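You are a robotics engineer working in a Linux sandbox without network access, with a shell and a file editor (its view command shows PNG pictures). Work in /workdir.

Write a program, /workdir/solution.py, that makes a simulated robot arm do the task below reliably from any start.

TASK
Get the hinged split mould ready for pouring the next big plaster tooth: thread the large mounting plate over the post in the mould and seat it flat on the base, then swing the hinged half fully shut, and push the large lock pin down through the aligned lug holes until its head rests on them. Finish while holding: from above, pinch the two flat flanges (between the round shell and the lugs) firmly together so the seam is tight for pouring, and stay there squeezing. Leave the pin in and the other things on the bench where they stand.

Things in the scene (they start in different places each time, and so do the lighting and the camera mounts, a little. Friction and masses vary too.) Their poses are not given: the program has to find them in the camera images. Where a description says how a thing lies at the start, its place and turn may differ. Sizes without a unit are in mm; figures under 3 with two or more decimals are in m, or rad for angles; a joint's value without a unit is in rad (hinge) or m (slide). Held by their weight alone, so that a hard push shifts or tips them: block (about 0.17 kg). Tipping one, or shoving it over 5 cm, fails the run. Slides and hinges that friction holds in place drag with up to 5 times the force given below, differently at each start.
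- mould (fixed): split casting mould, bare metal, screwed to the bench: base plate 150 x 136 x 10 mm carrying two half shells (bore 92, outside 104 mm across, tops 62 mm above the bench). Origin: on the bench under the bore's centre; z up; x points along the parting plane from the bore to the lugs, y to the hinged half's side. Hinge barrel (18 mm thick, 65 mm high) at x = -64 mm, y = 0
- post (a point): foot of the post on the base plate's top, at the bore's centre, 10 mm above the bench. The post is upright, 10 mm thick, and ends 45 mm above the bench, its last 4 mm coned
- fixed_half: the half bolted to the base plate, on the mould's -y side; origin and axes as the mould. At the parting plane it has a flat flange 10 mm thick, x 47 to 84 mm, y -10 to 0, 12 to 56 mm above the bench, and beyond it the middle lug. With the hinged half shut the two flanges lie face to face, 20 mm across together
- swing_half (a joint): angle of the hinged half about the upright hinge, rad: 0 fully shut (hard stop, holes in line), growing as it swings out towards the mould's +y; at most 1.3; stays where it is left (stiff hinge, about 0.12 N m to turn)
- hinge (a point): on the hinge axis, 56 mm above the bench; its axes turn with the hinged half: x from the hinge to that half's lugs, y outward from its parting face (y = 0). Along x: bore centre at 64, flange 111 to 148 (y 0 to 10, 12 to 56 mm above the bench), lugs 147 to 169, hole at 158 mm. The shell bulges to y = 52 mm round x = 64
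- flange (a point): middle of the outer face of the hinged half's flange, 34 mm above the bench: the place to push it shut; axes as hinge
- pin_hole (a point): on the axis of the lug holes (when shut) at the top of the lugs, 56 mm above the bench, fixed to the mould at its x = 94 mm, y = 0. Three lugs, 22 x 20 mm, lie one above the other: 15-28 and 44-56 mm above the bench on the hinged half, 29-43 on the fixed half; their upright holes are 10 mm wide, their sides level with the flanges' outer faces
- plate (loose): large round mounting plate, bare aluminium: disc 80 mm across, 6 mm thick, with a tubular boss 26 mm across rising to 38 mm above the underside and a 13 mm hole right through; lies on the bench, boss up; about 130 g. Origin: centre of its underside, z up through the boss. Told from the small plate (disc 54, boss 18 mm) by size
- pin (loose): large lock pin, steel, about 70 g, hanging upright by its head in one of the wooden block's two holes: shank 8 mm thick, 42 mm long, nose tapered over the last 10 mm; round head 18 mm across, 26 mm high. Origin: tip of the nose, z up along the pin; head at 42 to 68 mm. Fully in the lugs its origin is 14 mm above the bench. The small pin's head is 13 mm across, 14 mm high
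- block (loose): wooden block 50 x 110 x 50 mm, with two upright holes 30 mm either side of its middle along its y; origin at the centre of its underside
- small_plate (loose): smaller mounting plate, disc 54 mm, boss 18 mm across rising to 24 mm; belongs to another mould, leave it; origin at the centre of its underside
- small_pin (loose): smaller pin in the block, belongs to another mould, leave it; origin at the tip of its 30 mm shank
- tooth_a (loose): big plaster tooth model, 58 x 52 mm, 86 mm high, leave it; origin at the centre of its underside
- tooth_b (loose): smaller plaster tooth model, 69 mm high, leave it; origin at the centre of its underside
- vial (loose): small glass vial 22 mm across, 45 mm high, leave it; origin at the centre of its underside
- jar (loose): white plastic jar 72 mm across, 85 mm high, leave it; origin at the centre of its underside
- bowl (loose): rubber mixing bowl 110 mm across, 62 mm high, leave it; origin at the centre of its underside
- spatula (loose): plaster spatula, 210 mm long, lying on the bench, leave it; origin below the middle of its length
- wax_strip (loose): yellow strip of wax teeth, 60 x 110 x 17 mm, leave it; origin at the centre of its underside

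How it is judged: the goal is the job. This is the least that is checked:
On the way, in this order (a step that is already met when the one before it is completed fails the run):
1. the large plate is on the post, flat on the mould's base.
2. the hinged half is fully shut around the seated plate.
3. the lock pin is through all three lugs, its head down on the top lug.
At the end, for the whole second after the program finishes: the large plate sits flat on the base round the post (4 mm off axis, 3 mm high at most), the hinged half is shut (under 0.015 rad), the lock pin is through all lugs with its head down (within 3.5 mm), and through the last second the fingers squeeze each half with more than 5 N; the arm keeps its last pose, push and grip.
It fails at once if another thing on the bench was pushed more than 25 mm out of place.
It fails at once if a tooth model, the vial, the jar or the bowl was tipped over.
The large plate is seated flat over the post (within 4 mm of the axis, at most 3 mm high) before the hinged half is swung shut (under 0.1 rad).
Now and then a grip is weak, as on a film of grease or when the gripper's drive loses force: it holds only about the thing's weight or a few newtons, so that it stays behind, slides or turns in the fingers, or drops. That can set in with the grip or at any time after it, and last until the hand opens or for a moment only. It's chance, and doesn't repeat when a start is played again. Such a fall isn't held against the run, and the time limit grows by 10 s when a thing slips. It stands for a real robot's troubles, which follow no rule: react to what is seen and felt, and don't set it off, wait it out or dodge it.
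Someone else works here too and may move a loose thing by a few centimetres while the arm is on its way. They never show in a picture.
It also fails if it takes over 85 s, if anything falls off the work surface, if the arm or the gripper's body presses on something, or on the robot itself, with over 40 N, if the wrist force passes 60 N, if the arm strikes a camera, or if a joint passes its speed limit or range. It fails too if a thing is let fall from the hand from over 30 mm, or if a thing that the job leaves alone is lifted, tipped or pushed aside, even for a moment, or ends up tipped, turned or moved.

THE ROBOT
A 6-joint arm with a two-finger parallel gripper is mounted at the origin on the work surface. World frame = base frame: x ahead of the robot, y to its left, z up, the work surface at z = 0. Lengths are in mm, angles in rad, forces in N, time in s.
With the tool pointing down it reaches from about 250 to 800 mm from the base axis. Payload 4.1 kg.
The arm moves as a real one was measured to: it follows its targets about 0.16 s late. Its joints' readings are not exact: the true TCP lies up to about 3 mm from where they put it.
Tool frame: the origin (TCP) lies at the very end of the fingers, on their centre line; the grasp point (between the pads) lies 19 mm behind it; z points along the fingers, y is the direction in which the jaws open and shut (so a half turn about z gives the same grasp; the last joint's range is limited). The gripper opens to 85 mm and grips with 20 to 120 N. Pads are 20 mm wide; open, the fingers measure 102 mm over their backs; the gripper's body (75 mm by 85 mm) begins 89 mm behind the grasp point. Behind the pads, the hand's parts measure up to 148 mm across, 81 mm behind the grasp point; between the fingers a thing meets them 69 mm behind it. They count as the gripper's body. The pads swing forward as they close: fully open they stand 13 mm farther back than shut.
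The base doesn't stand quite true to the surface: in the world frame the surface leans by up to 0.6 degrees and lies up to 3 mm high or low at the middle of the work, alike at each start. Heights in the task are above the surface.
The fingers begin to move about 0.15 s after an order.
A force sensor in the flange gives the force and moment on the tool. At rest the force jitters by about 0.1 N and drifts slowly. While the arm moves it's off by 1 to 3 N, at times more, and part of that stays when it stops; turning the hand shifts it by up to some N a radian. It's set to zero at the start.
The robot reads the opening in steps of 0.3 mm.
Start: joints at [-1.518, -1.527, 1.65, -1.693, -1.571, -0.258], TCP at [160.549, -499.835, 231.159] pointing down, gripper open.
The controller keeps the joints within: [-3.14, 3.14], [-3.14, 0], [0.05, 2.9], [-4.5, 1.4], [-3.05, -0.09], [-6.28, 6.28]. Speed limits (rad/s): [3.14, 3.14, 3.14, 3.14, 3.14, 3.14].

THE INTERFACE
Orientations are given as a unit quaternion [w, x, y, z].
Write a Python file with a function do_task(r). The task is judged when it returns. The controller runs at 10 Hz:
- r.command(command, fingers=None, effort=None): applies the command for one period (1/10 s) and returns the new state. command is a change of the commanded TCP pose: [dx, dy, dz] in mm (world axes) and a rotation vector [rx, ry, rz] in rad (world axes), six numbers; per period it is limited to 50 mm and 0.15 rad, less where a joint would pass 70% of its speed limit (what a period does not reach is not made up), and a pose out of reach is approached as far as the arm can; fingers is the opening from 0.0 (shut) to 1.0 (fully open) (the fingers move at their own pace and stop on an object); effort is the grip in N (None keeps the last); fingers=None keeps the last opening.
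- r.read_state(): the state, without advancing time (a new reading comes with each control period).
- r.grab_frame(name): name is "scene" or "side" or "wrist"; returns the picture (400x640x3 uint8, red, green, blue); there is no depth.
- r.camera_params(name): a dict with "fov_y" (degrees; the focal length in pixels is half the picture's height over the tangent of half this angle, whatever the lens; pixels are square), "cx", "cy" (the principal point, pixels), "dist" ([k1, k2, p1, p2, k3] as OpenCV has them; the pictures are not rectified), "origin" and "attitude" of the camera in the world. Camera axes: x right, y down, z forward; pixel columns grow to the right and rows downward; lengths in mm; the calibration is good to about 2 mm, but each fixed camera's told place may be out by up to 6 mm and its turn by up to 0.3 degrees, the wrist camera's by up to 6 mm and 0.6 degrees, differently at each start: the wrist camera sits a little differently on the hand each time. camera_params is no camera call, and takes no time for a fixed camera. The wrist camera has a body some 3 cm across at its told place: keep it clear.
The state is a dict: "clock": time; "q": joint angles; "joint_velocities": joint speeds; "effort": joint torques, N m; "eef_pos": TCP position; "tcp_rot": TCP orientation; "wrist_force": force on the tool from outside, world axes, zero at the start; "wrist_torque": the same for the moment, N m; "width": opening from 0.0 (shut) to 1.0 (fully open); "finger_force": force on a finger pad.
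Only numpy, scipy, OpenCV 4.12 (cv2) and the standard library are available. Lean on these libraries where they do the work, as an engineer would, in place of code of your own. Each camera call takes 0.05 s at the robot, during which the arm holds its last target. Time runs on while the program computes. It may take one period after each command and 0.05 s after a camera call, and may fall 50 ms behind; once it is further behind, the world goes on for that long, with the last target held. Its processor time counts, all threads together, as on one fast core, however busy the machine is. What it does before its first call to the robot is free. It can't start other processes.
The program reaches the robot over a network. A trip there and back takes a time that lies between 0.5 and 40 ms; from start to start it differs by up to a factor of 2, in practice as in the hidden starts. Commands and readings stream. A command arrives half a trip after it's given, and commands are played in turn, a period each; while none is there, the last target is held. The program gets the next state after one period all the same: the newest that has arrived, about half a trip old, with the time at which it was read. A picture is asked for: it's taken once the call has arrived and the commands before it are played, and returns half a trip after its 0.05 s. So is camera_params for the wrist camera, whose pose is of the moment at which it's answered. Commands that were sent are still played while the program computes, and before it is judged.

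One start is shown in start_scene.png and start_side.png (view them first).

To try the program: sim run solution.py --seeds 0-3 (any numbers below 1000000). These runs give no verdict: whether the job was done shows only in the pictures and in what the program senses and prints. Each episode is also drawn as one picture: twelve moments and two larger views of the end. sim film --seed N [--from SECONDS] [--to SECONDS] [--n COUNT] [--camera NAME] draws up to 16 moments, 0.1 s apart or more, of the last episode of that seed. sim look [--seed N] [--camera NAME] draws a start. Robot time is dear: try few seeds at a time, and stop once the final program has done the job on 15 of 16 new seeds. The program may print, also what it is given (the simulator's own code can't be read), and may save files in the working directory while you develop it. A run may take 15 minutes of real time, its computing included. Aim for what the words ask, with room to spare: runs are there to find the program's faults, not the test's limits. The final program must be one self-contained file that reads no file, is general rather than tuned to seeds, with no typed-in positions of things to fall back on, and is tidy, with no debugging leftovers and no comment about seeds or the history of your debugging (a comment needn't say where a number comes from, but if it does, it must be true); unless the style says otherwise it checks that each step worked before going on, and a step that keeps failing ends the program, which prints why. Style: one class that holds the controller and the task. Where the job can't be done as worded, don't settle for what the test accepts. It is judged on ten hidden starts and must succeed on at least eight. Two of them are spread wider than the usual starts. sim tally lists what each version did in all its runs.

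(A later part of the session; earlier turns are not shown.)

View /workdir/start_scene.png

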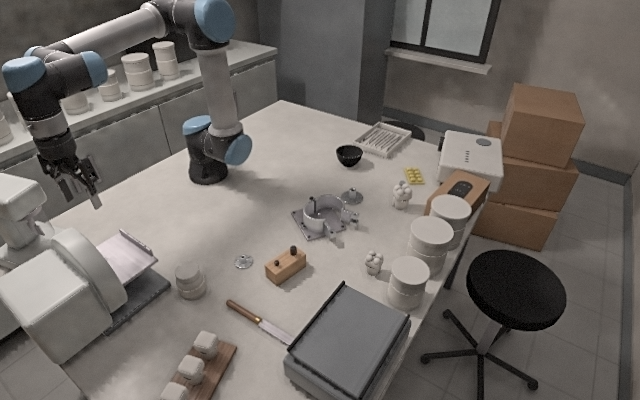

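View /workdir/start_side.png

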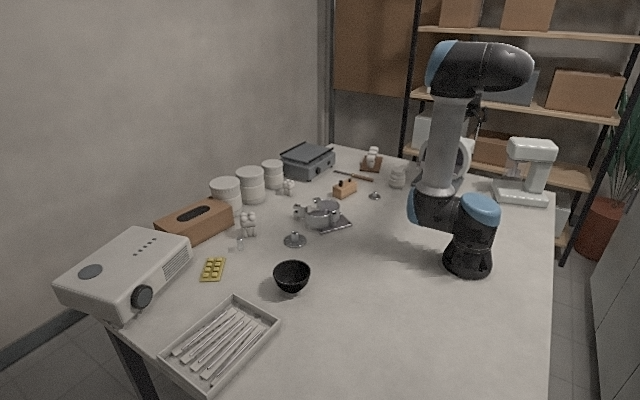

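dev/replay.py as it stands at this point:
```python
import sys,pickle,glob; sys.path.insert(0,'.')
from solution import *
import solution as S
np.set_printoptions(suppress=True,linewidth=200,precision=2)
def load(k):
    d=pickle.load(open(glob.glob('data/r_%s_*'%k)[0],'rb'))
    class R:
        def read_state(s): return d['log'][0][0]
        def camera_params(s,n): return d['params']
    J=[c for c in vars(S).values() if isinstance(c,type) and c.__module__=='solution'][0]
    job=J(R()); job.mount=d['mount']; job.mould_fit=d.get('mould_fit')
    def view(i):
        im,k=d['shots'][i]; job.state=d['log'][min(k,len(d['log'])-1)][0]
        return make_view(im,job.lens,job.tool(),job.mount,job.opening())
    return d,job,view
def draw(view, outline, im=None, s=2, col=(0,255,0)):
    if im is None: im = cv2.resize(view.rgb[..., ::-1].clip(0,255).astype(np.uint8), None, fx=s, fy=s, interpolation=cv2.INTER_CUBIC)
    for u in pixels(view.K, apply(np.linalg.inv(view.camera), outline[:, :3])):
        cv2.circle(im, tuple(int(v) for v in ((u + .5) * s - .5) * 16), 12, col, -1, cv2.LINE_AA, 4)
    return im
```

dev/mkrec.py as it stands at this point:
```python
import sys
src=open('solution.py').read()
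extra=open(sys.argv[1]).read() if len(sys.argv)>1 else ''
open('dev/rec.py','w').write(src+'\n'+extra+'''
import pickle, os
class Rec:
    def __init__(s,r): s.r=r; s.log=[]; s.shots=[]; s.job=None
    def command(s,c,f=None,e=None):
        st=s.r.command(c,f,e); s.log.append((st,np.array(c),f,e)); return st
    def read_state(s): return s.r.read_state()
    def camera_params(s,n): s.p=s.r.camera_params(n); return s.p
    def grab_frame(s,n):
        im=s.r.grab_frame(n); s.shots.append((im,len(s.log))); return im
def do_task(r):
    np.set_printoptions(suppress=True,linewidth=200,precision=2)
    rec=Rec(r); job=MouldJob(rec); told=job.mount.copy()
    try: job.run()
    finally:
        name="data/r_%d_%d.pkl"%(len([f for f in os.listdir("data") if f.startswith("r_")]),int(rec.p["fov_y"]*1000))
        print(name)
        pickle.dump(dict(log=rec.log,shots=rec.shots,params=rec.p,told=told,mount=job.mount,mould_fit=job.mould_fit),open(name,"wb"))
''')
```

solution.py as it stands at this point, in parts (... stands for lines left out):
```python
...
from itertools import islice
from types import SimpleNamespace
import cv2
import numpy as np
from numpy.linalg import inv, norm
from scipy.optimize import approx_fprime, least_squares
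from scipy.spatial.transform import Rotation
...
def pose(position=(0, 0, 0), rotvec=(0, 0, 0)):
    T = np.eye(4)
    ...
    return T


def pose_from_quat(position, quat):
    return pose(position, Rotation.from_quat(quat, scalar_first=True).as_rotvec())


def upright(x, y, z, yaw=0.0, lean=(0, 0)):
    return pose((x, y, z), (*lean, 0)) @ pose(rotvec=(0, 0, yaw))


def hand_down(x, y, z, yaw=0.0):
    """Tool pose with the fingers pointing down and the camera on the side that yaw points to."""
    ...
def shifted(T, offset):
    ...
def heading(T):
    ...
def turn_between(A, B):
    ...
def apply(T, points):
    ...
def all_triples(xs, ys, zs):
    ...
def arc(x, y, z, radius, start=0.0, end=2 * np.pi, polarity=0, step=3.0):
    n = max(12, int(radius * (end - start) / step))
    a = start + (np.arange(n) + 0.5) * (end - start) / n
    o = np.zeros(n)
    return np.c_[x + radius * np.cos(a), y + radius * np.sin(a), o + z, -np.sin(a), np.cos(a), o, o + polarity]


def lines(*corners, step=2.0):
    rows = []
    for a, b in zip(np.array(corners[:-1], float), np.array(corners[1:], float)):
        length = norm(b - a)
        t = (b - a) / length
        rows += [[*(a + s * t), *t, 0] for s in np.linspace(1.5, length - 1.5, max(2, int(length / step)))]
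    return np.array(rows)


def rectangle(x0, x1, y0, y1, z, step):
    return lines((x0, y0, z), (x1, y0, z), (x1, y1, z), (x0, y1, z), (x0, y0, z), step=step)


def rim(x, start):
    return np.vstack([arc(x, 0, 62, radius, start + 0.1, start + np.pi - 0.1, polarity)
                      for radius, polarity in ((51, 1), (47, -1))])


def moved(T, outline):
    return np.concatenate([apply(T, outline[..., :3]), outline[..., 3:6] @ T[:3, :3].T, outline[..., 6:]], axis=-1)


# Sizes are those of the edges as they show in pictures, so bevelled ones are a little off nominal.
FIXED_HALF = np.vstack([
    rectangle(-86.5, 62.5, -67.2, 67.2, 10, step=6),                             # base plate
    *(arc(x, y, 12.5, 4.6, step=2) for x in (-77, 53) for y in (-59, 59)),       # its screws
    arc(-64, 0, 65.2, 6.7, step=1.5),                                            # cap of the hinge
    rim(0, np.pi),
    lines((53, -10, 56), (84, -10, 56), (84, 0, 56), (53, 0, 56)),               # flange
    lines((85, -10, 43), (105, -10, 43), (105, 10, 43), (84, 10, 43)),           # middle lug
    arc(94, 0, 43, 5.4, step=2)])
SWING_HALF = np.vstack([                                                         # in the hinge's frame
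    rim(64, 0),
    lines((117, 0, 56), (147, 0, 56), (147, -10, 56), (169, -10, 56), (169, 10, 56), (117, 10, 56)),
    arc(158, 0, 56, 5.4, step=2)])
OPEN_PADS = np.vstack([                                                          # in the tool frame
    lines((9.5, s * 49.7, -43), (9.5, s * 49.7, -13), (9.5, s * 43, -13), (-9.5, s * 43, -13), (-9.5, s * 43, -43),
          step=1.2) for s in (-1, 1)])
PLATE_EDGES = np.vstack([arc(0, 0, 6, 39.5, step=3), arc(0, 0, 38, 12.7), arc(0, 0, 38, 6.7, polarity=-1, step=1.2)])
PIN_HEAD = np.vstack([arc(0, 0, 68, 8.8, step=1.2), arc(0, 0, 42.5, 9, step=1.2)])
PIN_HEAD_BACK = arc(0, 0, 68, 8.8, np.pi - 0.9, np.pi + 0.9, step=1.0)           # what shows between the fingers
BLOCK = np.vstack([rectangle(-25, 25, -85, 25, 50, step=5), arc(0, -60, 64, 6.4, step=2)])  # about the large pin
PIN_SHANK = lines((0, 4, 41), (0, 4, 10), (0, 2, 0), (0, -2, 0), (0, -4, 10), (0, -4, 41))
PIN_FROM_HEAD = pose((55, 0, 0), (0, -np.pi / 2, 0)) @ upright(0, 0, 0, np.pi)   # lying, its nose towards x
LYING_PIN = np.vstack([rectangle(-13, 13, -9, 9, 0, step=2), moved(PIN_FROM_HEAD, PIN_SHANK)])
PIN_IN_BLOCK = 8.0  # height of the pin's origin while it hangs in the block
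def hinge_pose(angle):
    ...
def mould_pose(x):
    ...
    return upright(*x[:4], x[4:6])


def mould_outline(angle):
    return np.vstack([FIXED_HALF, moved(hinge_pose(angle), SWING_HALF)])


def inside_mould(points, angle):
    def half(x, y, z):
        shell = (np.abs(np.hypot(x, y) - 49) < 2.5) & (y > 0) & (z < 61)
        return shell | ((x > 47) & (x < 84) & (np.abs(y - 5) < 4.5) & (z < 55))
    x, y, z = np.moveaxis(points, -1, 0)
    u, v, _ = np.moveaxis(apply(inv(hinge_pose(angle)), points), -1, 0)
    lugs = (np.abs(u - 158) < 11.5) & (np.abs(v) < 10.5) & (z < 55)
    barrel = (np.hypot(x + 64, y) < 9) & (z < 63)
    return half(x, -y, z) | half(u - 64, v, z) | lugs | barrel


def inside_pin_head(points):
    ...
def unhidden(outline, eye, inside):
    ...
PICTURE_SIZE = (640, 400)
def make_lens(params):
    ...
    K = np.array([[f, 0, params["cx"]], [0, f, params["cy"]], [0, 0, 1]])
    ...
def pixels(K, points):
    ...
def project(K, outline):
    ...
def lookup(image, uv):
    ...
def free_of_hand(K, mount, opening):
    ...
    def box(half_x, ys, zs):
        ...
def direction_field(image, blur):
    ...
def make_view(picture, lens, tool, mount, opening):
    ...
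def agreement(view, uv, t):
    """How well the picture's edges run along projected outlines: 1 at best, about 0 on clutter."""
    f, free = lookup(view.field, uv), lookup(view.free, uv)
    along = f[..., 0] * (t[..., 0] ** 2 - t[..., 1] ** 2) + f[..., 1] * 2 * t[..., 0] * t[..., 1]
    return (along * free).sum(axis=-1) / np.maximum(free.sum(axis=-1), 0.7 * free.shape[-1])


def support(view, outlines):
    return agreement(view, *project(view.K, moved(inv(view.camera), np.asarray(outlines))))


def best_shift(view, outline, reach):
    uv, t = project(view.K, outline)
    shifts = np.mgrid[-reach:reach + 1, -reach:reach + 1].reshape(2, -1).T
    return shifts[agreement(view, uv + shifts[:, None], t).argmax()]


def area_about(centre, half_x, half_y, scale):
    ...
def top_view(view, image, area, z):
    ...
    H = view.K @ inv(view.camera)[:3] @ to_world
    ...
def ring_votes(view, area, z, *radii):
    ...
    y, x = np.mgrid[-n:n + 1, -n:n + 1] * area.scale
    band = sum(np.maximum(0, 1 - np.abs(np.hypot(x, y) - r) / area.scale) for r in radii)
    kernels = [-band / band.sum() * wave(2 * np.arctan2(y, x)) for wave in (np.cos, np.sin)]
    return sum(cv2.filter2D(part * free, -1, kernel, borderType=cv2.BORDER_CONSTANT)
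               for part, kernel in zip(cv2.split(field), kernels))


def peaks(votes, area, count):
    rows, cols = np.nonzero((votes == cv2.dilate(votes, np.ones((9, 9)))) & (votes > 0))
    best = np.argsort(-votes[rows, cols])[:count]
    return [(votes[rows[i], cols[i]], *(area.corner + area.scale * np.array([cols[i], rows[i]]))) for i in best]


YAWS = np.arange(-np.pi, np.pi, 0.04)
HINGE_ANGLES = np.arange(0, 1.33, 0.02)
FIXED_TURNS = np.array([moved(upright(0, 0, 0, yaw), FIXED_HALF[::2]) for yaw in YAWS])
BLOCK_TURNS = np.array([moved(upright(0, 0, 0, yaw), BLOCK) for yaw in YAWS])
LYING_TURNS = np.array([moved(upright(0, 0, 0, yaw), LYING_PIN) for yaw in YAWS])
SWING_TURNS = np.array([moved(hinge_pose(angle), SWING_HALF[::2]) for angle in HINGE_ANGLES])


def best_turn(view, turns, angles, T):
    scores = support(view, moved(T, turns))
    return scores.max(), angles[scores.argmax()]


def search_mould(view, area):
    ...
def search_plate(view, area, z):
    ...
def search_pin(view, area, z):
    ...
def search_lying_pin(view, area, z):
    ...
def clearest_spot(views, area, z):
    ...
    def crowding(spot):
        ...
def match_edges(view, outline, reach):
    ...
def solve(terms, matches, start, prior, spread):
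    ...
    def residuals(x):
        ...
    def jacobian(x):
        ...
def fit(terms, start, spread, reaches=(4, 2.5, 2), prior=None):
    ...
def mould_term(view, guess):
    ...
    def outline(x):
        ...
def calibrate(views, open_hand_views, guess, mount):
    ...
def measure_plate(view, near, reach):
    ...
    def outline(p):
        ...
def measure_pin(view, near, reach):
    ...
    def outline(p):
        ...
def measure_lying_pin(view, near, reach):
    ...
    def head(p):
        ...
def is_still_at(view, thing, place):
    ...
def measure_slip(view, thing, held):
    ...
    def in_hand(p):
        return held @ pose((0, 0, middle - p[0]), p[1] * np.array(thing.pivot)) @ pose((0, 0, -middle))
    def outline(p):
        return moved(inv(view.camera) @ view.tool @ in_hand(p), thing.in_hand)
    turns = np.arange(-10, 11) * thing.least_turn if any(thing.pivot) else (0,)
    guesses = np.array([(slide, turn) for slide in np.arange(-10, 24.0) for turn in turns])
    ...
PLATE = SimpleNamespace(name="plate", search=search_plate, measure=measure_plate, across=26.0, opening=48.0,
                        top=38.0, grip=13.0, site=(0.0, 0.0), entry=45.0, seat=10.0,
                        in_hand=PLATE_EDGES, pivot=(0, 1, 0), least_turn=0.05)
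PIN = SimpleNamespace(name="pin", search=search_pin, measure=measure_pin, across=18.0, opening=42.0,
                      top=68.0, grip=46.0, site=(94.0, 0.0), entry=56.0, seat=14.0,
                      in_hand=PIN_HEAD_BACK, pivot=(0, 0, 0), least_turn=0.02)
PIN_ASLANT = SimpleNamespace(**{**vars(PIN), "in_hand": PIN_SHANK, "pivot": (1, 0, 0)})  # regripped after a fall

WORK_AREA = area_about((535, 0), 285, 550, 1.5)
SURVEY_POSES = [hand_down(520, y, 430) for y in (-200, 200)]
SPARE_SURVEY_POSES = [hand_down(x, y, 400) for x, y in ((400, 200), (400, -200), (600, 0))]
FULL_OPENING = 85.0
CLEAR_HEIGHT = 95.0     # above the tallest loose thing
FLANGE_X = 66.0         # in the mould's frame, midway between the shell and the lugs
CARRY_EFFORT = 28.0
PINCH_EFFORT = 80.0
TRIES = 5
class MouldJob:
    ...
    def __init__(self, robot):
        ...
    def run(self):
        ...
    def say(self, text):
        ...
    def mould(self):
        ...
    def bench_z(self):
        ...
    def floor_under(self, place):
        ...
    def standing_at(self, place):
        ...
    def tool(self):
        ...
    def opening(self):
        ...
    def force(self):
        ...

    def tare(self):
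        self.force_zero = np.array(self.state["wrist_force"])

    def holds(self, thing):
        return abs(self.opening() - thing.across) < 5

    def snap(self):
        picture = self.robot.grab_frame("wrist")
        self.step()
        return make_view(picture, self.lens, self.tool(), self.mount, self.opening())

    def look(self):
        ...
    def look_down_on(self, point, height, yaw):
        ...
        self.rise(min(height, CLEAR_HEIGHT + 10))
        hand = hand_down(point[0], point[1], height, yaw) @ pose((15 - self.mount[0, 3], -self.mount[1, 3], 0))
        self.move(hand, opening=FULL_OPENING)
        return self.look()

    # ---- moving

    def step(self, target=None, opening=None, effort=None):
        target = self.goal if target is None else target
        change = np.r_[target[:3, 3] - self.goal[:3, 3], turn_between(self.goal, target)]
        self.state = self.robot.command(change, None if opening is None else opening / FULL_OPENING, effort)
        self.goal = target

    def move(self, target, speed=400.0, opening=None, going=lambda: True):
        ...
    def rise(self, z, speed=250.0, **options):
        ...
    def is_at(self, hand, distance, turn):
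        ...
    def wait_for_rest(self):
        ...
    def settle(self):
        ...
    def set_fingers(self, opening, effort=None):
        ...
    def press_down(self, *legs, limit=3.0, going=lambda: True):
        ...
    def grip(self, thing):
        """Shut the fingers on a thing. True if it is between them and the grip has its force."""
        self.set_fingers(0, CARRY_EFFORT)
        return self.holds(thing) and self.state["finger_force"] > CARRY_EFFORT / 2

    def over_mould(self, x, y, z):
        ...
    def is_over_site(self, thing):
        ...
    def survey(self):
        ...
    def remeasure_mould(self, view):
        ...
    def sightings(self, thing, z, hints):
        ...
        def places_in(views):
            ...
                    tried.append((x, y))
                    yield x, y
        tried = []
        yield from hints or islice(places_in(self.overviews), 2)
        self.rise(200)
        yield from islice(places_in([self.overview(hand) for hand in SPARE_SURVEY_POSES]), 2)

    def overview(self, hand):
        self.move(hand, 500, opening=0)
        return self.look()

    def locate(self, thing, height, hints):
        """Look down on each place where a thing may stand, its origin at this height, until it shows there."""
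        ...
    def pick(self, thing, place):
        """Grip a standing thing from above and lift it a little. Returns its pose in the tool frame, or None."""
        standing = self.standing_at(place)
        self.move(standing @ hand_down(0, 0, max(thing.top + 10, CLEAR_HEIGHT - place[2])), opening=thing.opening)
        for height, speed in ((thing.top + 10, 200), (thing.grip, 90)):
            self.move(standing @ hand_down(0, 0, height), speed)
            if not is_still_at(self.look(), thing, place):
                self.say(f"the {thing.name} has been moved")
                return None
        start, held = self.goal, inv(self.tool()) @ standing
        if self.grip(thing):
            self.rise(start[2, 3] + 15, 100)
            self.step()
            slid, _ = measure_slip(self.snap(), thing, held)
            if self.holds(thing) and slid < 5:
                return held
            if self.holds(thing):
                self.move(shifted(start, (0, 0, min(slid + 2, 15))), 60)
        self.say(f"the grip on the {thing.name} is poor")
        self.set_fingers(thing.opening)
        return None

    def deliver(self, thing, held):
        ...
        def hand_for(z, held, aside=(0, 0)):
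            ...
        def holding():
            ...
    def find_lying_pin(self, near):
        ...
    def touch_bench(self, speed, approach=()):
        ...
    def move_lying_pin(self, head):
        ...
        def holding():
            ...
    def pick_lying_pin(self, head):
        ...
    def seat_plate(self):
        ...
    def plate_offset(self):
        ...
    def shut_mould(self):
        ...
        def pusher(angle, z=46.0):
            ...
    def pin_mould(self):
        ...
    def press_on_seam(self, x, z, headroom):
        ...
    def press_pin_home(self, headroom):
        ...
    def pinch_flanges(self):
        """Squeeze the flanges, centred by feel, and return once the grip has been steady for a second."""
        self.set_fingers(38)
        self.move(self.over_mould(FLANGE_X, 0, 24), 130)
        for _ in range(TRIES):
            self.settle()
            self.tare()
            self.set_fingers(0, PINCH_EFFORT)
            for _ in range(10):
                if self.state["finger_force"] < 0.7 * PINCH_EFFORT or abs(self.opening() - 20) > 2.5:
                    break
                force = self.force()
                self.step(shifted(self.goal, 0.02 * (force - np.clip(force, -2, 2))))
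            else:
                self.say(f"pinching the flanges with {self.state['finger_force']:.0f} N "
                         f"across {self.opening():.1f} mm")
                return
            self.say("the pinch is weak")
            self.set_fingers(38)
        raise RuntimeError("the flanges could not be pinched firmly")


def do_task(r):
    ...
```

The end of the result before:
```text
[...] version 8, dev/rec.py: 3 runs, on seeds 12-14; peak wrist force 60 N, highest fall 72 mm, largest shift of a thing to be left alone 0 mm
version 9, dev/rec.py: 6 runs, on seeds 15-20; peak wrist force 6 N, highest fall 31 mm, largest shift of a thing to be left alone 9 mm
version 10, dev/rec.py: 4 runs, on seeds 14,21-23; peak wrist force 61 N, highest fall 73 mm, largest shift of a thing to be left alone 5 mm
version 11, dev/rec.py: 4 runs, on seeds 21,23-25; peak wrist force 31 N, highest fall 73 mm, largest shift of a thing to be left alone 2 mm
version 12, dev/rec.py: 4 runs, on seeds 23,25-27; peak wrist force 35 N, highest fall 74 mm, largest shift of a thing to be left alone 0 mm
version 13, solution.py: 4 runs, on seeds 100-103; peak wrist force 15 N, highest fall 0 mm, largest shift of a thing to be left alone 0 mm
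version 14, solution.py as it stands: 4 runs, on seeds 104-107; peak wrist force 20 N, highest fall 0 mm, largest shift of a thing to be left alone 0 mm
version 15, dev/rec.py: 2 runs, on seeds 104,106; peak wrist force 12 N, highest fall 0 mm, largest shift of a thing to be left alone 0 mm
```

```bash
cd /workdir && grep -rhi "upsets" /tmp/bash_jobs.*/*/stdout 2>/dev/null | sed 's/.*upsets/upsets/' | sort | uniq | head -40; cat > dev/slipm.py <<'EOF'
import sys; sys.path.insert(0,'dev')
from replay import *
ims=[]
for k in sys.argv[1:]:
    d,job,view=load(k); L=d['log']
    g=[i for i,x in enumerate(L) if x[3]==28.0][0]
    i=[j for j,(im,n) in enumerate(d['shots']) if n>g][0]
    v0=view(i-1); 
    place=measure_plate(view(i-2),np.r_[v0.tool[:2,3],job.floor_under(v0.tool[:3,3])],10)[1]
    held=inv(v0.tool)@job.standing_at(place)
    v=view(i); thing=PLATE; middle=(thing.grip+thing.top)/2
    def ol(p): return moved(inv(v.camera)@v.tool@held@pose((0,0,middle-p[0]),p[1]*np.array(thing.pivot))@pose((0,0,-middle)),thing.in_hand)
    turns=np.arange(-10,11)*0.05; S_=np.arange(-10,24.)
    G=np.array([(s,t) for s in S_ for t in turns])
    sc=agreement(v,*project(v.K,np.array([ol(p) for p in G])))-np.abs(G)@(0.004,0.3)
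    sc=sc.reshape(len(S_),-1).max(1)
    print(k,'near0 %.2f'%sc[np.abs(S_)<5].max(),'far %.2f at %d'%(sc[S_>=5].max(),S_[S_>=5][sc[S_>=5].argmax()]), measure_slip(v,thing,held)[0].round(1))
    ims.append(cv2.resize(draw(v,moved(v.tool@held,PLATE_EDGES)),(640,400)))
cv2.imwrite('pics/tmp.png',np.vstack([np.hstack(ims[:2]),np.hstack(ims[2:4])]))
EOF
python3 dev/slipm.py 35 36 15 16 24 25 26 27 29 33 34
```

View /workdir/pics/tmp.png

```text
35 near0 0.49 far 0.42 at 5 0.9
36 near0 0.48 far 0.30 at 5 -0.6
15 near0 0.50 far 0.30 at 5 -0.2
16 near0 0.49 far 0.31 at 5 -1.3
24 near0 0.40 far 0.24 at 5 -0.6
25 near0 0.43 far 0.33 at 5 1.2
26 near0 0.49 far 0.39 at 5 0.6
27 near0 0.50 far 0.32 at 6 -0.4
29 near0 0.58 far 0.41 at 5 -0.4
33 near0 0.49 far 0.35 at 5 -0.2
34 near0 0.51 far 0.42 at 6 1.0
```

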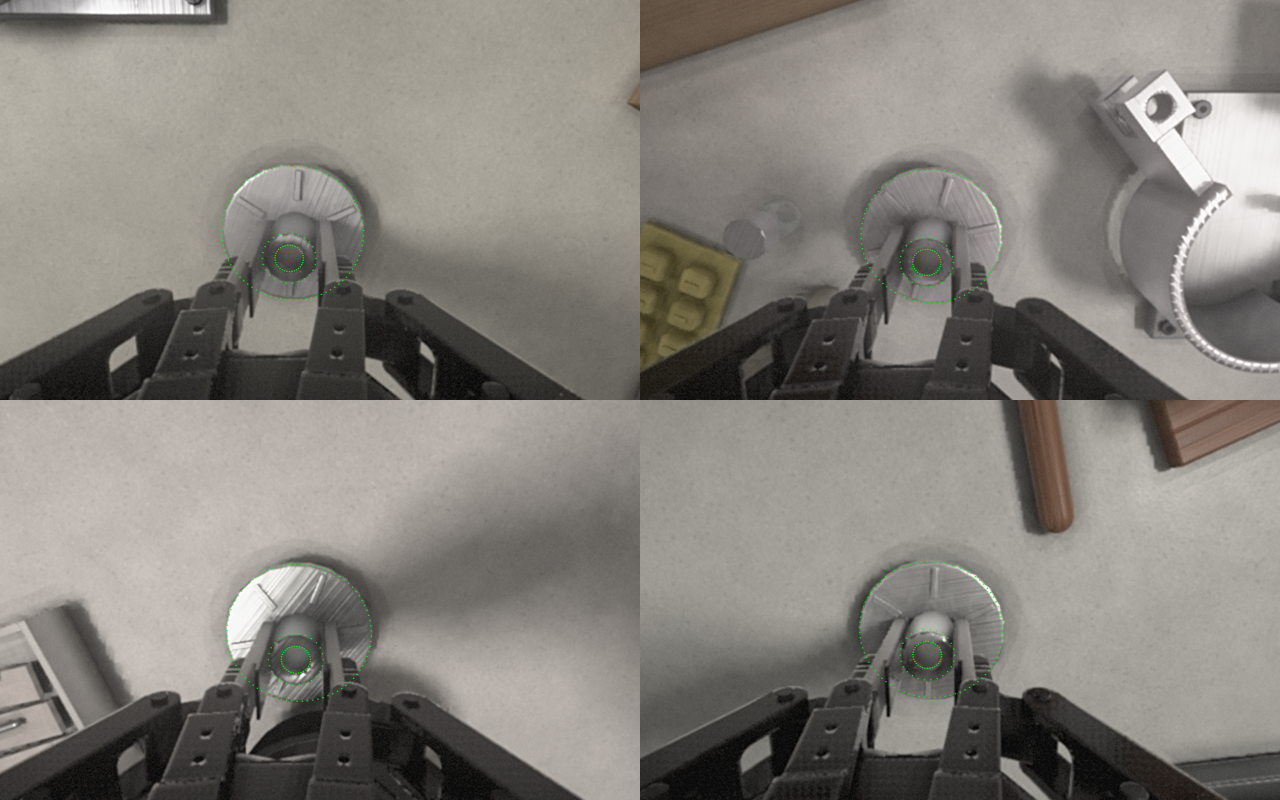

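```bash
cd /workdir && python3 - <<'EOF'
s=open('solution.py').read()
def rep(a,b,n=1):
    global s
    assert s.count(a)==n,(a,s.count(a))
    s=s.replace(a,b)
def doc(sig,text,ind=4):
    rep(sig+"\n",sig+"\n"+" "*ind+'"""'+text+'"""\n')
rep('''        return self.holds(thing) and self.state["finger_force"] > CARRY_EFFORT / 2
''','''        firm = self.holds(thing) and self.state["finger_force"] > CARRY_EFFORT / 2
        if not firm:
            self.say(f"the grip on the {thing.name} is poor: {self.grip_report()}")
        return firm
''')
rep('''        return abs(self.opening() - thing.across) < 5
''','''        return abs(self.opening() - thing.across) < 5

    def grip_report(self):
        return f"{self.state['finger_force']:.0f} N across {self.opening():.1f} mm"
''')
rep('''                return held
            if self.holds(thing):
                self.move(shifted(start, (0, 0, min(slid + 2, 15))), 60)
        self.say(f"the grip on the {thing.name} is poor")
''','''                return held
            self.say(f"the {thing.name} lagged {slid:.0f} mm behind the lift, gripped with {self.grip_report()}")
            if self.holds(thing):
                self.move(shifted(start, (0, 0, min(slid + 2, 15))), 60)
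''')
rep('''                self.say(f"pinching the flanges with {self.state['finger_force']:.0f} N "
                         f"across {self.opening():.1f} mm")
''','''                self.say(f"pinching the flanges with {self.grip_report()}")
''')
rep('''self.say("the pinch is weak")''','''self.say(f"the pinch is poor: {self.grip_report()}")''')
doc("def upright(x, y, z, yaw=0.0, lean=(0, 0)):","Pose with z up, turned by yaw and then leaned about the x and y axes.")
doc("def lines(*corners, step=2.0):","Straight edges from corner to corner.")
doc("def rim(x, start):","Outer and inner edge of a half shell's top.")
doc("def moved(T, outline):","An outline, or a stack of them, carried by a pose.")
doc("def inside_mould(points, angle):","Which points, in the mould's frame, lie in its metal.")
doc("def support(view, outlines):","The agreement of outlines given in the world frame.")
doc("def best_shift(view, outline, reach):","The shift, in pixels, that best lays an outline on the picture.")
doc("def peaks(votes, area, count):","The highest local maxima as (votes, x, y).")
doc("def best_turn(view, turns, angles, T):","Score and angle of the best of an outline's turned copies, placed at T.")
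doc("    def step(self, target=None, opening=None, effort=None):","One control period, at the end of which the target is the goal.",8)
doc("    def snap(self):","A view through the wrist camera.",8)
doc("    def overview(self, hand):","A view from high up, with the fingers shut so that they hide little.",8)
open('solution.py','w').write(s)
EOF
awk 'length>120{print FILENAME": "FNR": "length}' solution.py
python3 - <<'EOF'
import ast,re
src=open('/workdir/solution.py').read(); t=ast.parse(src)
names=[n.name for n in ast.walk(t) if isinstance(n,(ast.FunctionDef,ast.ClassDef))]+[x.id for n in t.body if isinstance(n,ast.Assign) for x in n.targets if isinstance(x,ast.Name)]
print("unused:",[n for n in names if len(re.findall(r'\b'+n+r'\b',src))<2])
for f in ast.walk(t):
    if isinstance(f,ast.FunctionDef):
        st={n.id for n in ast.walk(f) if isinstance(n,ast.Name) and isinstance(n.ctx,ast.Store)}|{a.arg for a in f.args.args}; ld={n.id for n in ast.walk(f) if isinstance(n,ast.Name) and isinstance(n.ctx,ast.Load)}
        if st-ld-{'_','self'}: print(f.name,st-ld-{'_','self'})
EOF
sim run solution.py --seeds 108-111
```

```text
unused: ['do_task', '__init__']
seed 108: ran (43.36 s, 0.97 s of it while the program computed)
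  peaks (forces smoothed over 0.04 s; joint_speed as a share of its limit): {'wrist_N': 12.6, 'joint_speed': 0.39}; upsets: ['plate was moved 27 mm at 9.3 s']
  printed:
      8.5 s  found the mould at 538, -26, open by 0.64 rad
     23.4 s  the plate is seated, 0.8 mm off centre
     28.7 s  the mould is shut, the hinge at -0.006 rad
     42.0 s  gave up: the large pin was not found standing anywhere
seed 109: ran (52.09 s, 0.68 s of it while the program computed)
  peaks (forces smoothed over 0.04 s; joint_speed as a share of its limit): {'wrist_N': 17.2, 'joint_speed': 0.39}
  printed:
      8.2 s  found the mould at 505, 141, open by 0.86 rad
     23.4 s  the plate is seated, 0.9 mm off centre
     29.4 s  the mould is shut, the hinge at -0.000 rad
     48.0 s  the pin is home, the gap under its head felt as -0.3 mm
     50.8 s  pinching the flanges with 80 N across 20.3 mm
seed 110: ran (50.32 s, 0.68 s of it while the program computed)
  peaks (forces smoothed over 0.04 s; joint_speed as a share of its limit): {'wrist_N': 17.99, 'joint_speed': 0.4}
  printed:
      8.4 s  found the mould at 490, 29, open by 0.64 rad
     23.0 s  the plate is seated, 1.1 mm off centre
     28.3 s  the mould is shut, the hinge at -0.003 rad
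     46.2 s  the pin is home, the gap under its head felt as 0.1 mm
     49.0 s  pinching the flanges with 80 N across 20.3 mm
seed 111: ran (51.23 s, 0.62 s of it while the program computed)
  peaks (forces smoothed over 0.04 s; joint_speed as a share of its limit): {'wrist_N': 14.09, 'joint_speed': 0.4}
  printed:
      8.8 s  found the mould at 513, -138, open by 0.96 rad
     23.6 s  the plate is seated, 1.1 mm off centre
     29.7 s  the mould is shut, the hinge at -0.003 rad
     47.0 s  the pin is home, the gap under its head felt as -0.4 mm
     49.9 s  pinching the flanges with 80 N across 20.0 mm
seed 108 drawn, picture: /workdir/pics/film_57_108.png
seed 109 drawn, picture: /workdir/pics/film_57_109.png
seed 110 drawn, picture: /workdir/pics/film_57_110.png
seed 111 drawn, picture: /workdir/pics/film_57_111.png
4 run
```

```bash
cd /workdir && cat > dev/trace.py <<'EOF'
_mp=PIN.measure
def mp(view,near,reach):
    r=_mp(view,near,reach); print("   pin near",np.round(near),"->",round(r[0],2),np.round(r[1],1)); return r
PIN.measure=mp
EOF
python3 dev/mkrec.py dev/trace.py && sim run dev/rec.py --seeds 108; cat dev/show.py
```

View /workdir/pics/film_57_108.png

```text
seed 108: ran (44.51 s, 0.95 s of it while the program computed)
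  peaks (forces smoothed over 0.04 s; joint_speed as a share of its limit): {'wrist_N': 13.85, 'joint_speed': 0.39}; upsets: ['plate was moved 27 mm at 9.3 s']
  printed:
      8.4 s  found the mould at 538, -26, open by 0.64 rad
     23.4 s  the plate is seated, 0.8 mm off centre
     28.7 s  the mould is shut, the hinge at -0.005 rad
       pin near [ 562. -260.    7.] -> 0.45 [ 562.4 -259.9    6.9]
       pin near [ 544. -484.    8.] -> 0.19 [ 591.7 -485.6    7.6]
       pin near [ 598. -464.    7.] -> 0.16 [ 572.1 -490.9    6.7]
       pin near [ 564. -546.    8.] -> 0.15 [ 590.8 -549.5    7.8]
     43.2 s  gave up: the large pin was not found standing anywhere
    data/r_37_57432.pkl
seed 108 drawn, picture: /workdir/pics/film_58_108.png
1 run
import sys,pickle,cv2,numpy as np,glob
fn=glob.glob('data/r_%s_*'%sys.argv[1])[0]
d=pickle.load(open(fn,'rb'))
if sys.argv[2]=='im':
    idx=[int(a) for a in sys.argv[3:]] or range(len(d['shots']))
    ims=[]
    for i in idx:
        im,k=d['shots'][i]; a=im[...,::-1].copy(); st=d['log'][min(k,len(d['log'])-1)][0]
        cv2.putText(a,'%d t=%.1f z=%.0f'%(i,st['clock'],st['eef_pos'][2]),(5,15),0,.5,(0,255,255)); ims.append(a)
    while len(ims)%3: ims.append(ims[0]*0)
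    cv2.imwrite('m.png',np.vstack([np.hstack(ims[i:i+3]) for i in range(0,len(ims),3)]))
else:
    np.set_printoptions(suppress=True,precision=2,linewidth=200,floatmode='fixed')
    ts=[float(a) for a in sys.argv[3:]]
    for t0,t1 in zip(ts[::2],ts[1::2]):
      for st,c,f,e in d['log']:
        if t0<=st['clock']<=t1: print('%.1f'%st['clock'],st['eef_pos'],c[:3],st['wrist_force'],st['wrist_torque'],'w%.1f f%.1f'%(85*st['width'],st['finger_force']),f)
      print()
```

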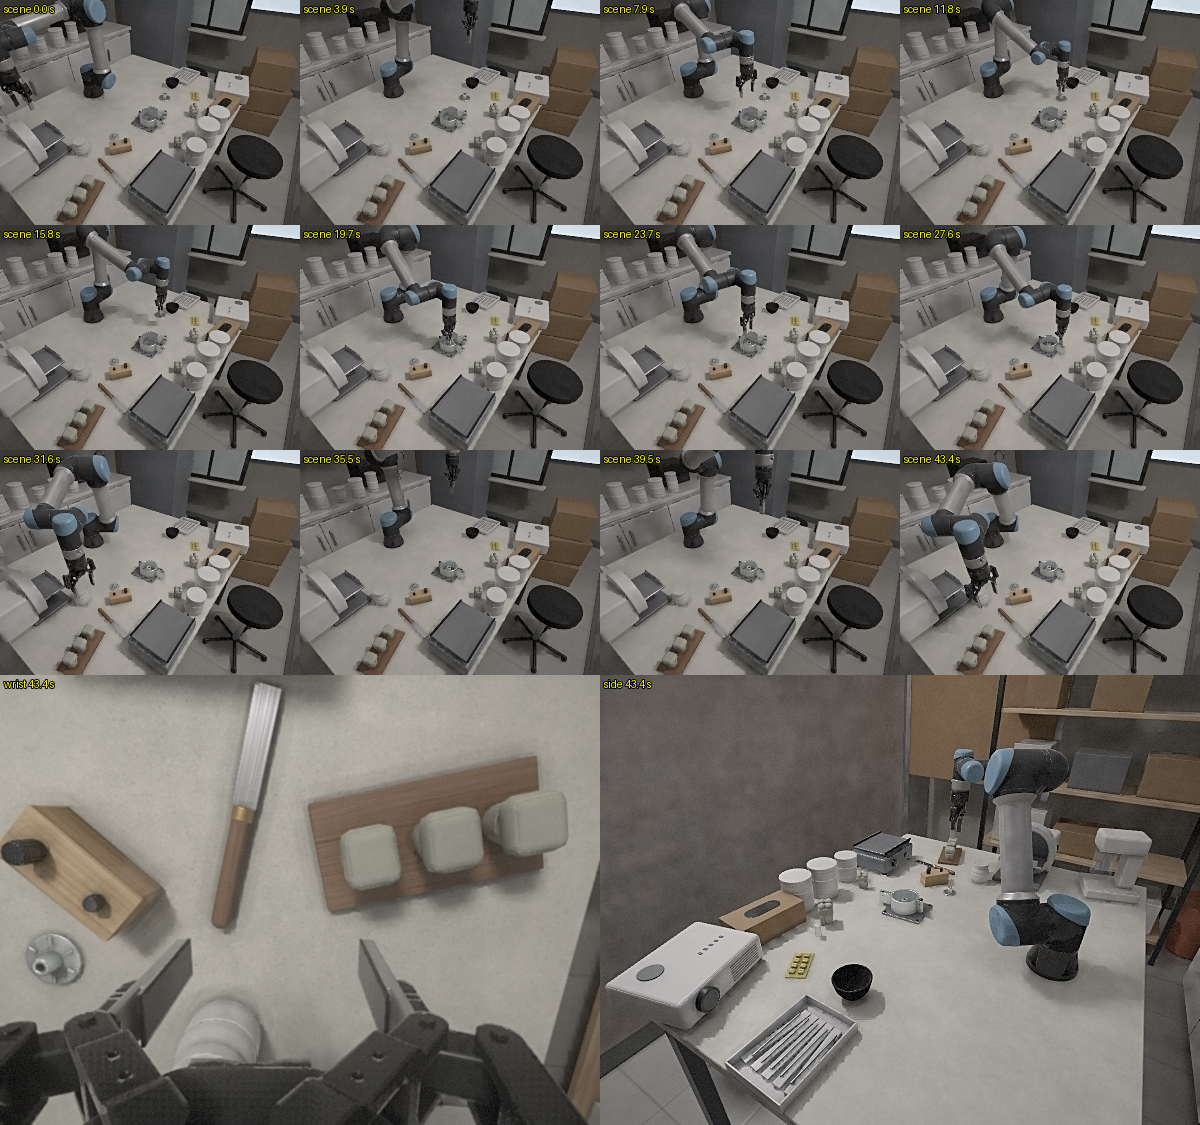

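```bash
cd /workdir && cat > dev/pinsc.py <<'EOF'
import sys; sys.path.insert(0,'dev')
from replay import *
import os
def parts(view,area,z):
    red, green, blue = cv2.split(view.rgb)
    wood = np.clip(np.minimum(red - green, red - blue) / (red + 10) / 0.08 - 1, 0, 1)
    n = int(40 / area.scale)
    on_wood = np.minimum(1, 2 * cv2.blur(top_view(view, wood, area, z + 42), (n, n)))
    top = ring_votes(view, area, z + 68, 8.8); bot=ring_votes(view, area, z + 42, 9)
    ends = (top + bot) / 2
    m = int(12 / area.scale)
    large, small = (cv2.dilate(votes, np.ones((m, m))) for votes in (top, ring_votes(view, area, z + 56, 6.4)))
    out=[]
    for head,x,y in peaks(ends*on_wood,area,3):
        c,r=np.rint((np.array([x,y])-area.corner)/area.scale).astype(int)
        block,yaw=best_turn(view, BLOCK_TURNS, YAWS, upright(x, y, z - PIN_IN_BLOCK))
        out.append('[%.0f,%.0f top%.2f bot%.2f wood%.2f s/l%.2f blk%.2f =%.2f]'%(x,y,top[r,c],bot[r,c],on_wood[r,c],small[r,c]/large[r,c],block,np.sqrt(head*max(block,0))))
    return out
ims=[]
for k in sys.argv[1:]:
    d,job,view=load(k); L=d['log']
    if job.mould_fit is None: continue
    for i,(im,n) in enumerate(d['shots']):
        st=L[min(n,len(L)-1)][0]
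        if abs(st['eef_pos'][2]-150)<3 and st['clock']>24:
            v=view(i); near=apply(v.tool,(job.mount[0,3]-15,job.mount[1,3],0)); near[2]=job.floor_under(near)+8
            print(k,i,*parts(v,area_about(near,115,115,0.8),near[2])[:2])
            ims.append(v.rgb[100:300,170:470,::-1].clip(0,255).astype(np.uint8)); break
while len(ims)%5: ims.append(ims[0]*0)
cv2.imwrite('pics/tmp.png',np.vstack([np.hstack(ims[i:i+5]) for i in range(0,len(ims),5)]))
EOF
python3 dev/pinsc.py 37 5 6 7 8 9 10 11 15 16 24 25 26 27 29 33 34
```

View /workdir/pics/tmp.png

```text
37 11 [525,-306 top0.58 bot0.38 wood0.82 s/l1.05 blk0.48 =0.43] [562,-259 top0.63 bot0.60 wood0.52 s/l0.53 blk0.63 =0.45]
5 11 [620,-147 top0.75 bot0.61 wood1.00 s/l0.49 blk0.63 =0.65] [645,-201 top0.53 bot0.50 wood1.00 s/l1.31 blk0.51 =0.52]
6 11 [690,-173 top0.71 bot0.66 wood1.00 s/l0.52 blk0.70 =0.69] [698,-114 top0.37 bot0.52 wood1.00 s/l1.22 blk0.52 =0.48]
7 11 [628,-265 top0.68 bot0.67 wood1.00 s/l0.52 blk0.62 =0.65] [651,-320 top0.42 bot0.55 wood1.00 s/l1.22 blk0.53 =0.51]
8 11 [598,-177 top0.78 bot0.75 wood1.00 s/l0.51 blk0.73 =0.75] [608,-235 top0.59 bot0.53 wood1.00 s/l1.26 blk0.61 =0.58]
9 11 [637,-197 top0.79 bot0.70 wood1.00 s/l0.49 blk0.66 =0.70] [659,-253 top0.50 bot0.57 wood1.00 s/l1.29 blk0.57 =0.55]
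10 11 [575,-178 top0.72 bot0.68 wood1.00 s/l0.49 blk0.60 =0.65] [550,-124 top0.23 bot0.49 wood1.00 s/l1.10 blk0.52 =0.43]
11 11 [630,-326 top0.82 bot0.70 wood1.00 s/l0.50 blk0.62 =0.69] [645,-269 top0.41 bot0.49 wood1.00 s/l1.37 blk0.48 =0.46]
15 11 [542,-323 top0.75 bot0.62 wood1.00 s/l0.49 blk0.69 =0.69] [556,-267 top0.43 bot0.52 wood1.00 s/l1.18 blk0.51 =0.49]
16 11 [624,-339 top0.74 bot0.67 wood1.00 s/l0.51 blk0.66 =0.68] [633,-279 top0.66 bot0.45 wood1.00 s/l1.10 blk0.57 =0.56]
24 11 [669,-197 top0.60 bot0.61 wood1.00 s/l1.07 blk0.43 =0.51] [644,-144 top0.52 bot0.41 wood0.90 s/l0.57 blk0.66 =0.52]
25 11 [680,-87 top0.72 bot0.70 wood0.76 s/l0.50 blk0.72 =0.62] [667,-145 top0.55 bot0.42 wood0.82 s/l1.24 blk0.61 =0.49]
26 11 [661,-200 top0.67 bot0.63 wood1.00 s/l0.54 blk0.63 =0.64] [663,-140 top0.16 bot0.65 wood1.00 s/l0.98 blk0.51 =0.45]
27 11 [635,-198 top0.80 bot0.69 wood1.00 s/l0.50 blk0.66 =0.70] [646,-256 top0.33 bot0.54 wood1.00 s/l1.06 blk0.57 =0.50]
29 11 [571,-210 top0.74 bot0.68 wood0.98 s/l0.52 blk0.66 =0.68] [549,-266 top0.50 bot0.54 wood1.00 s/l1.34 blk0.59 =0.55]
33 11 [653,-275 top0.69 bot0.66 wood1.00 s/l0.49 blk0.64 =0.66] [663,-218 top0.57 bot0.44 wood1.00 s/l0.98 blk0.42 =0.46]
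34 11 [646,-184 top0.80 bot0.68 wood1.00 s/l0.47 blk0.61 =0.67] [653,-242 top0.47 bot0.56 wood1.00 s/l1.04 blk0.44 =0.48]
```

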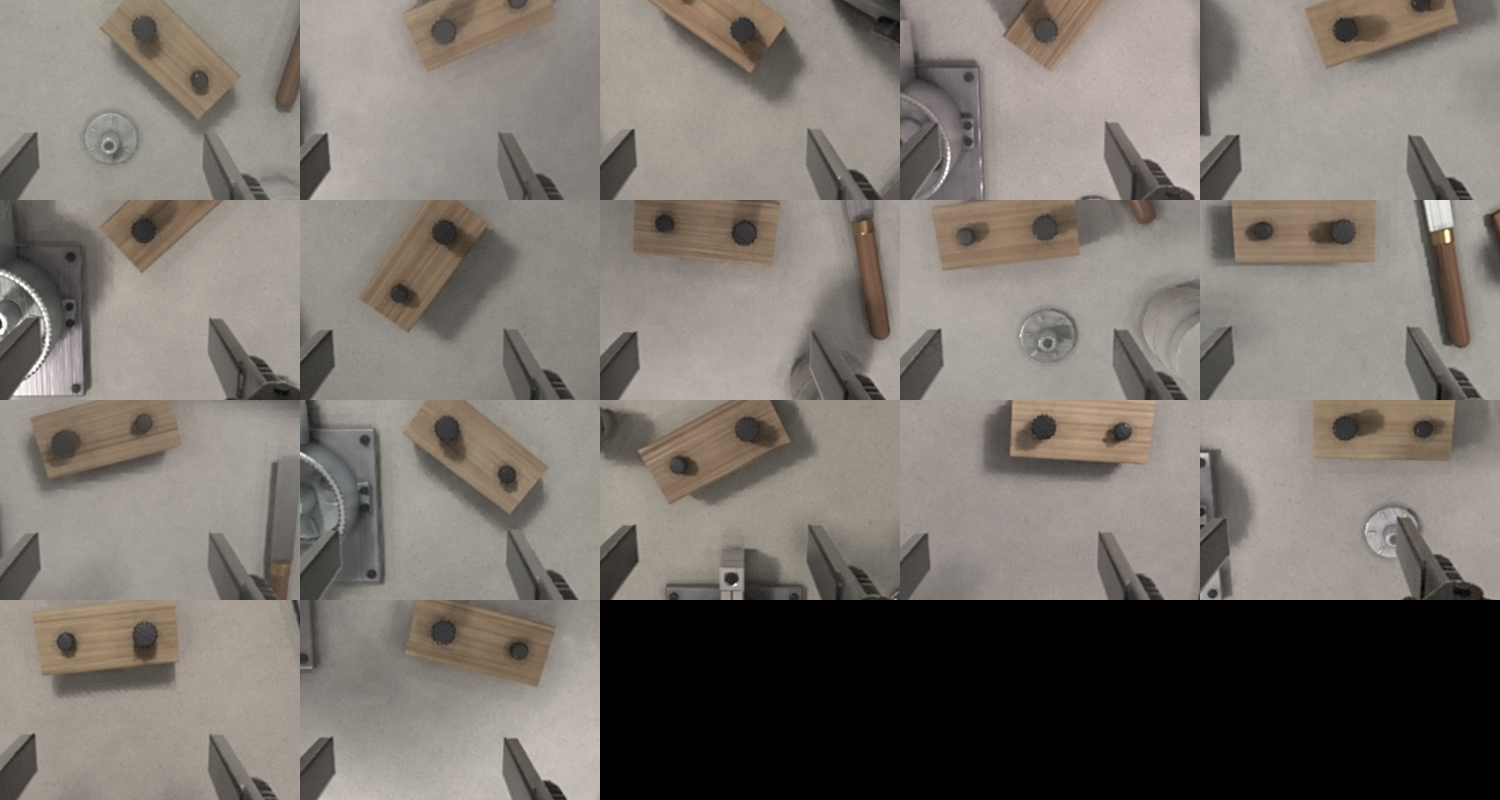

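```bash
cd /workdir && python3 - <<'EOF'
s=open('solution.py').read()
def rep(a,b,n=1):
    global s
    assert s.count(a)==n,(a,s.count(a))
    s=s.replace(a,b)
rep('''    red, green, blue = cv2.split(view.rgb)
    wood = np.clip(np.minimum(red - green, red - blue) / (red + 10) / 0.08 - 1, 0, 1)
''','''    bench_colour = np.median(view.rgb[::8, ::8][view.free[::8, ::8] > 0], axis=0)
    red, green, blue = cv2.split(view.rgb / bench_colour)  # takes out the light's tint
    wood = np.clip(np.minimum(red - green, red - blue) / (red + 0.07) / 0.05 - 1, 0, 1)
''')
rep("area_about((535, 0), 285, 550, 1.5)","area_about((535, 0), 285, 500, 1.5)")
open('solution.py','w').write(s)
EOF
cat > dev/margins.py <<'EOF'
import sys; sys.path.insert(0,'dev')
from replay import *
def f(c): return ' '.join('%.2f(%.0f,%.0f)'%tuple(x[:3]) for x in c)
def uniq(c):
    o=[]
    for x in sorted(c,reverse=True):
        if all(np.hypot(x[1]-y[1],x[2]-y[2])>30 for y in o): o.append(x)
    return o
for k in sys.argv[1:]:
    d,job,view=load(k); L=d['log']
    if job.mould_fit is None: continue
    ov=[view(0),view(1)]
    print(k,'OV plate',f(uniq([c for v in ov for c in search_plate(v,WORK_AREA,job.bench_z)])[:2]),' pin',f(uniq([c for v in ov for c in search_pin(v,WORK_AREA,job.bench_z+8)])[:3]),end=' | ')
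    done=set()
    for i,(im,n) in enumerate(d['shots']):
        st=L[min(n,len(L)-1)][0]
        th=PIN if st['clock']>24 else PLATE
        if abs(st['eef_pos'][2]-150)<3 and th.name not in done:
            done.add(th.name)
            v=view(i); near=apply(v.tool,(job.mount[0,3]-15,job.mount[1,3],0)); near[2]=job.floor_under(near)+(8 if th is PIN else 0)
            print(th.name,' '.join('%.2f'%c[0] for c in uniq(th.search(v,area_about(near,125,125,0.8 if th is PIN else 1.0),near[2]))[:2]),end=' | ')
    print()
EOF
python3 dev/margins.py 37 35 36 5 6 7 8 9 10 11 12 13 14 15 16 17 18 19 20 21 22 23 24 25 26 27 29 33 34
```

```text
37 OV plate 0.75(469,262) 0.39(654,404)  pin 0.65(562,-260) 0.25(505,-308) | plate 0.83 | pin 0.64 | 
35 OV plate 0.70(421,-128) 0.42(643,416)  pin 0.59(578,-360) 0.23(658,384) 0.21(583,-280) | plate 0.81 | 
36 OV plate 0.67(666,259) 0.42(690,426)  pin 0.60(542,-246) 0.28(546,-298) 0.19(583,-485) | plate 0.76 0.17 | 
5 OV plate 0.61(492,-288) 0.45(694,404)  pin 0.68(620,-148) 0.32(643,-186) 0.18(636,-221) | plate 0.67 | pin 0.65 0.25 | 
6 OV plate 0.80(628,220) 0.43(676,418)  pin 0.63(691,-173) 0.31(692,-122) 0.19(648,382) | plate 0.78 | pin 0.67 0.22 | 
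7 OV plate 0.71(637,294) 0.40(715,391)  pin 0.62(630,-264) 0.23(610,-466) 0.22(604,-220) | plate 0.74 0.37 | pin 0.65 0.16 | 
8 OV plate 0.64(520,-344) 0.43(691,412)  pin 0.57(598,-178) 0.31(704,384) 0.30(608,-220) | plate 0.71 0.29 | pin 0.76 0.18 | 
9 OV plate 0.80(586,330) 0.45(668,428)  pin 0.70(638,-197) 0.25(655,-236) 0.21(676,-262) | plate 0.75 0.41 | pin 0.71 0.19 | 
10 OV plate 0.58(367,-287) 0.42(548,-136)  pin 0.69(576,-179) 0.29(550,-113) 0.22(540,-485) | plate 0.69 | pin 0.65 | 
11 OV plate 0.73(446,-239) 0.48(668,382)  pin 0.67(631,-326) 0.25(648,-251) 0.24(672,349) | plate 0.75 | pin 0.70 0.23 | 
12 OV plate 0.61(578,187) 0.38(664,403)  pin 0.36(505,-346) 0.17(535,-318) 0.16(532,-276) | plate 0.67 0.15 | pin 0.72 0.13 | 
13 OV plate 0.77(456,-360) 0.46(692,390)  pin 0.60(631,-275) 0.44(624,-332) 0.24(612,-466) | plate 0.81 0.16 | pin  | 
14 OV plate 0.76(505,-192) 0.40(650,374)  pin 0.59(667,-198) 0.58(646,-144) 0.13(644,376) | plate 0.65 | pin 0.53 0.18 | 
15 OV plate 0.90(478,412) 0.44(528,25)  pin 0.61(542,-323) 0.27(558,-246) 0.22(714,343) | plate 0.75 0.17 | pin 0.67 0.26 | 
16 OV plate 0.78(456,-360) 0.49(694,391)  pin 0.46(624,-332) 0.27(618,-258) 0.18(646,-244) | plate 0.81 | pin 0.67 0.17 | 
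17 OV plate 0.67(444,-182) 0.41(664,-308)  pin 0.69(667,-244) 0.23(643,-314) 0.18(652,-203) | plate 0.74 0.15 | 
18 OV plate 0.71(426,-198) 0.43(684,400)  pin 0.56(588,-266) 0.33(571,-192) 0.18(612,-462) | plate 0.69 | 
19 OV plate 0.64(448,259) 0.45(607,-200)  pin 0.64(608,-254) 0.37(612,-202) 0.24(595,-156) | plate 0.78 0.16 | 
20 OV plate 0.89(552,-368) 0.45(715,372)  pin 0.70(589,-252) 0.34(614,-197) 0.25(601,-478) | plate 0.81 0.20 | 
21 OV plate 0.73(528,-149) 0.41(664,444)  pin 0.60(652,-308) 0.30(658,-228) 0.20(625,-500) | plate 0.76 | 
22 OV plate 0.92(466,-230) 0.43(652,418)  pin 0.63(562,-156) 0.22(534,-90) 0.20(559,-482) | plate 0.85 | 
23 OV plate 0.71(434,-184) 0.42(662,-222)  pin 0.55(654,-276) 0.44(656,-215) 0.26(650,-178) | plate 0.85 | pin 0.67 | 
24 OV plate 0.76(505,-192) 0.40(650,374)  pin 0.59(667,-198) 0.58(646,-144) 0.13(644,376) | plate 0.65 | pin 0.53 0.18 | 
25 OV plate 0.64(454,-208) 0.44(676,408)  pin 0.53(680,-86) 0.35(658,-152) 0.23(634,430) | plate 0.71 | pin 0.70 0.17 | 
26 OV plate 0.72(480,217) 0.39(648,434)  pin 0.65(661,-200) 0.36(656,-144) | plate 0.79 | pin 0.64 0.23 | 
27 OV plate 0.70(584,216) 0.45(690,439)  pin 0.72(634,-197) 0.34(638,-234) 0.22(643,-161) | plate 0.77 | pin 0.69 0.24 | 
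29 OV plate 0.90(504,392) 0.43(660,412)  pin 0.55(571,-210) 0.27(550,-251) 0.20(536,-352) | plate 0.82 0.18 | pin 0.68 0.19 | 
33 OV plate 0.72(434,-184) 0.42(662,-222)  pin 0.55(654,-276) 0.44(656,-215) 0.26(650,-178) | plate 0.85 | pin 0.66 | 
34 OV plate 0.72(404,-164) 0.45(667,378)  pin 0.67(648,-184) 0.33(652,-227) 0.17(638,-260) | plate 0.69 | pin 0.66 0.25 |
```

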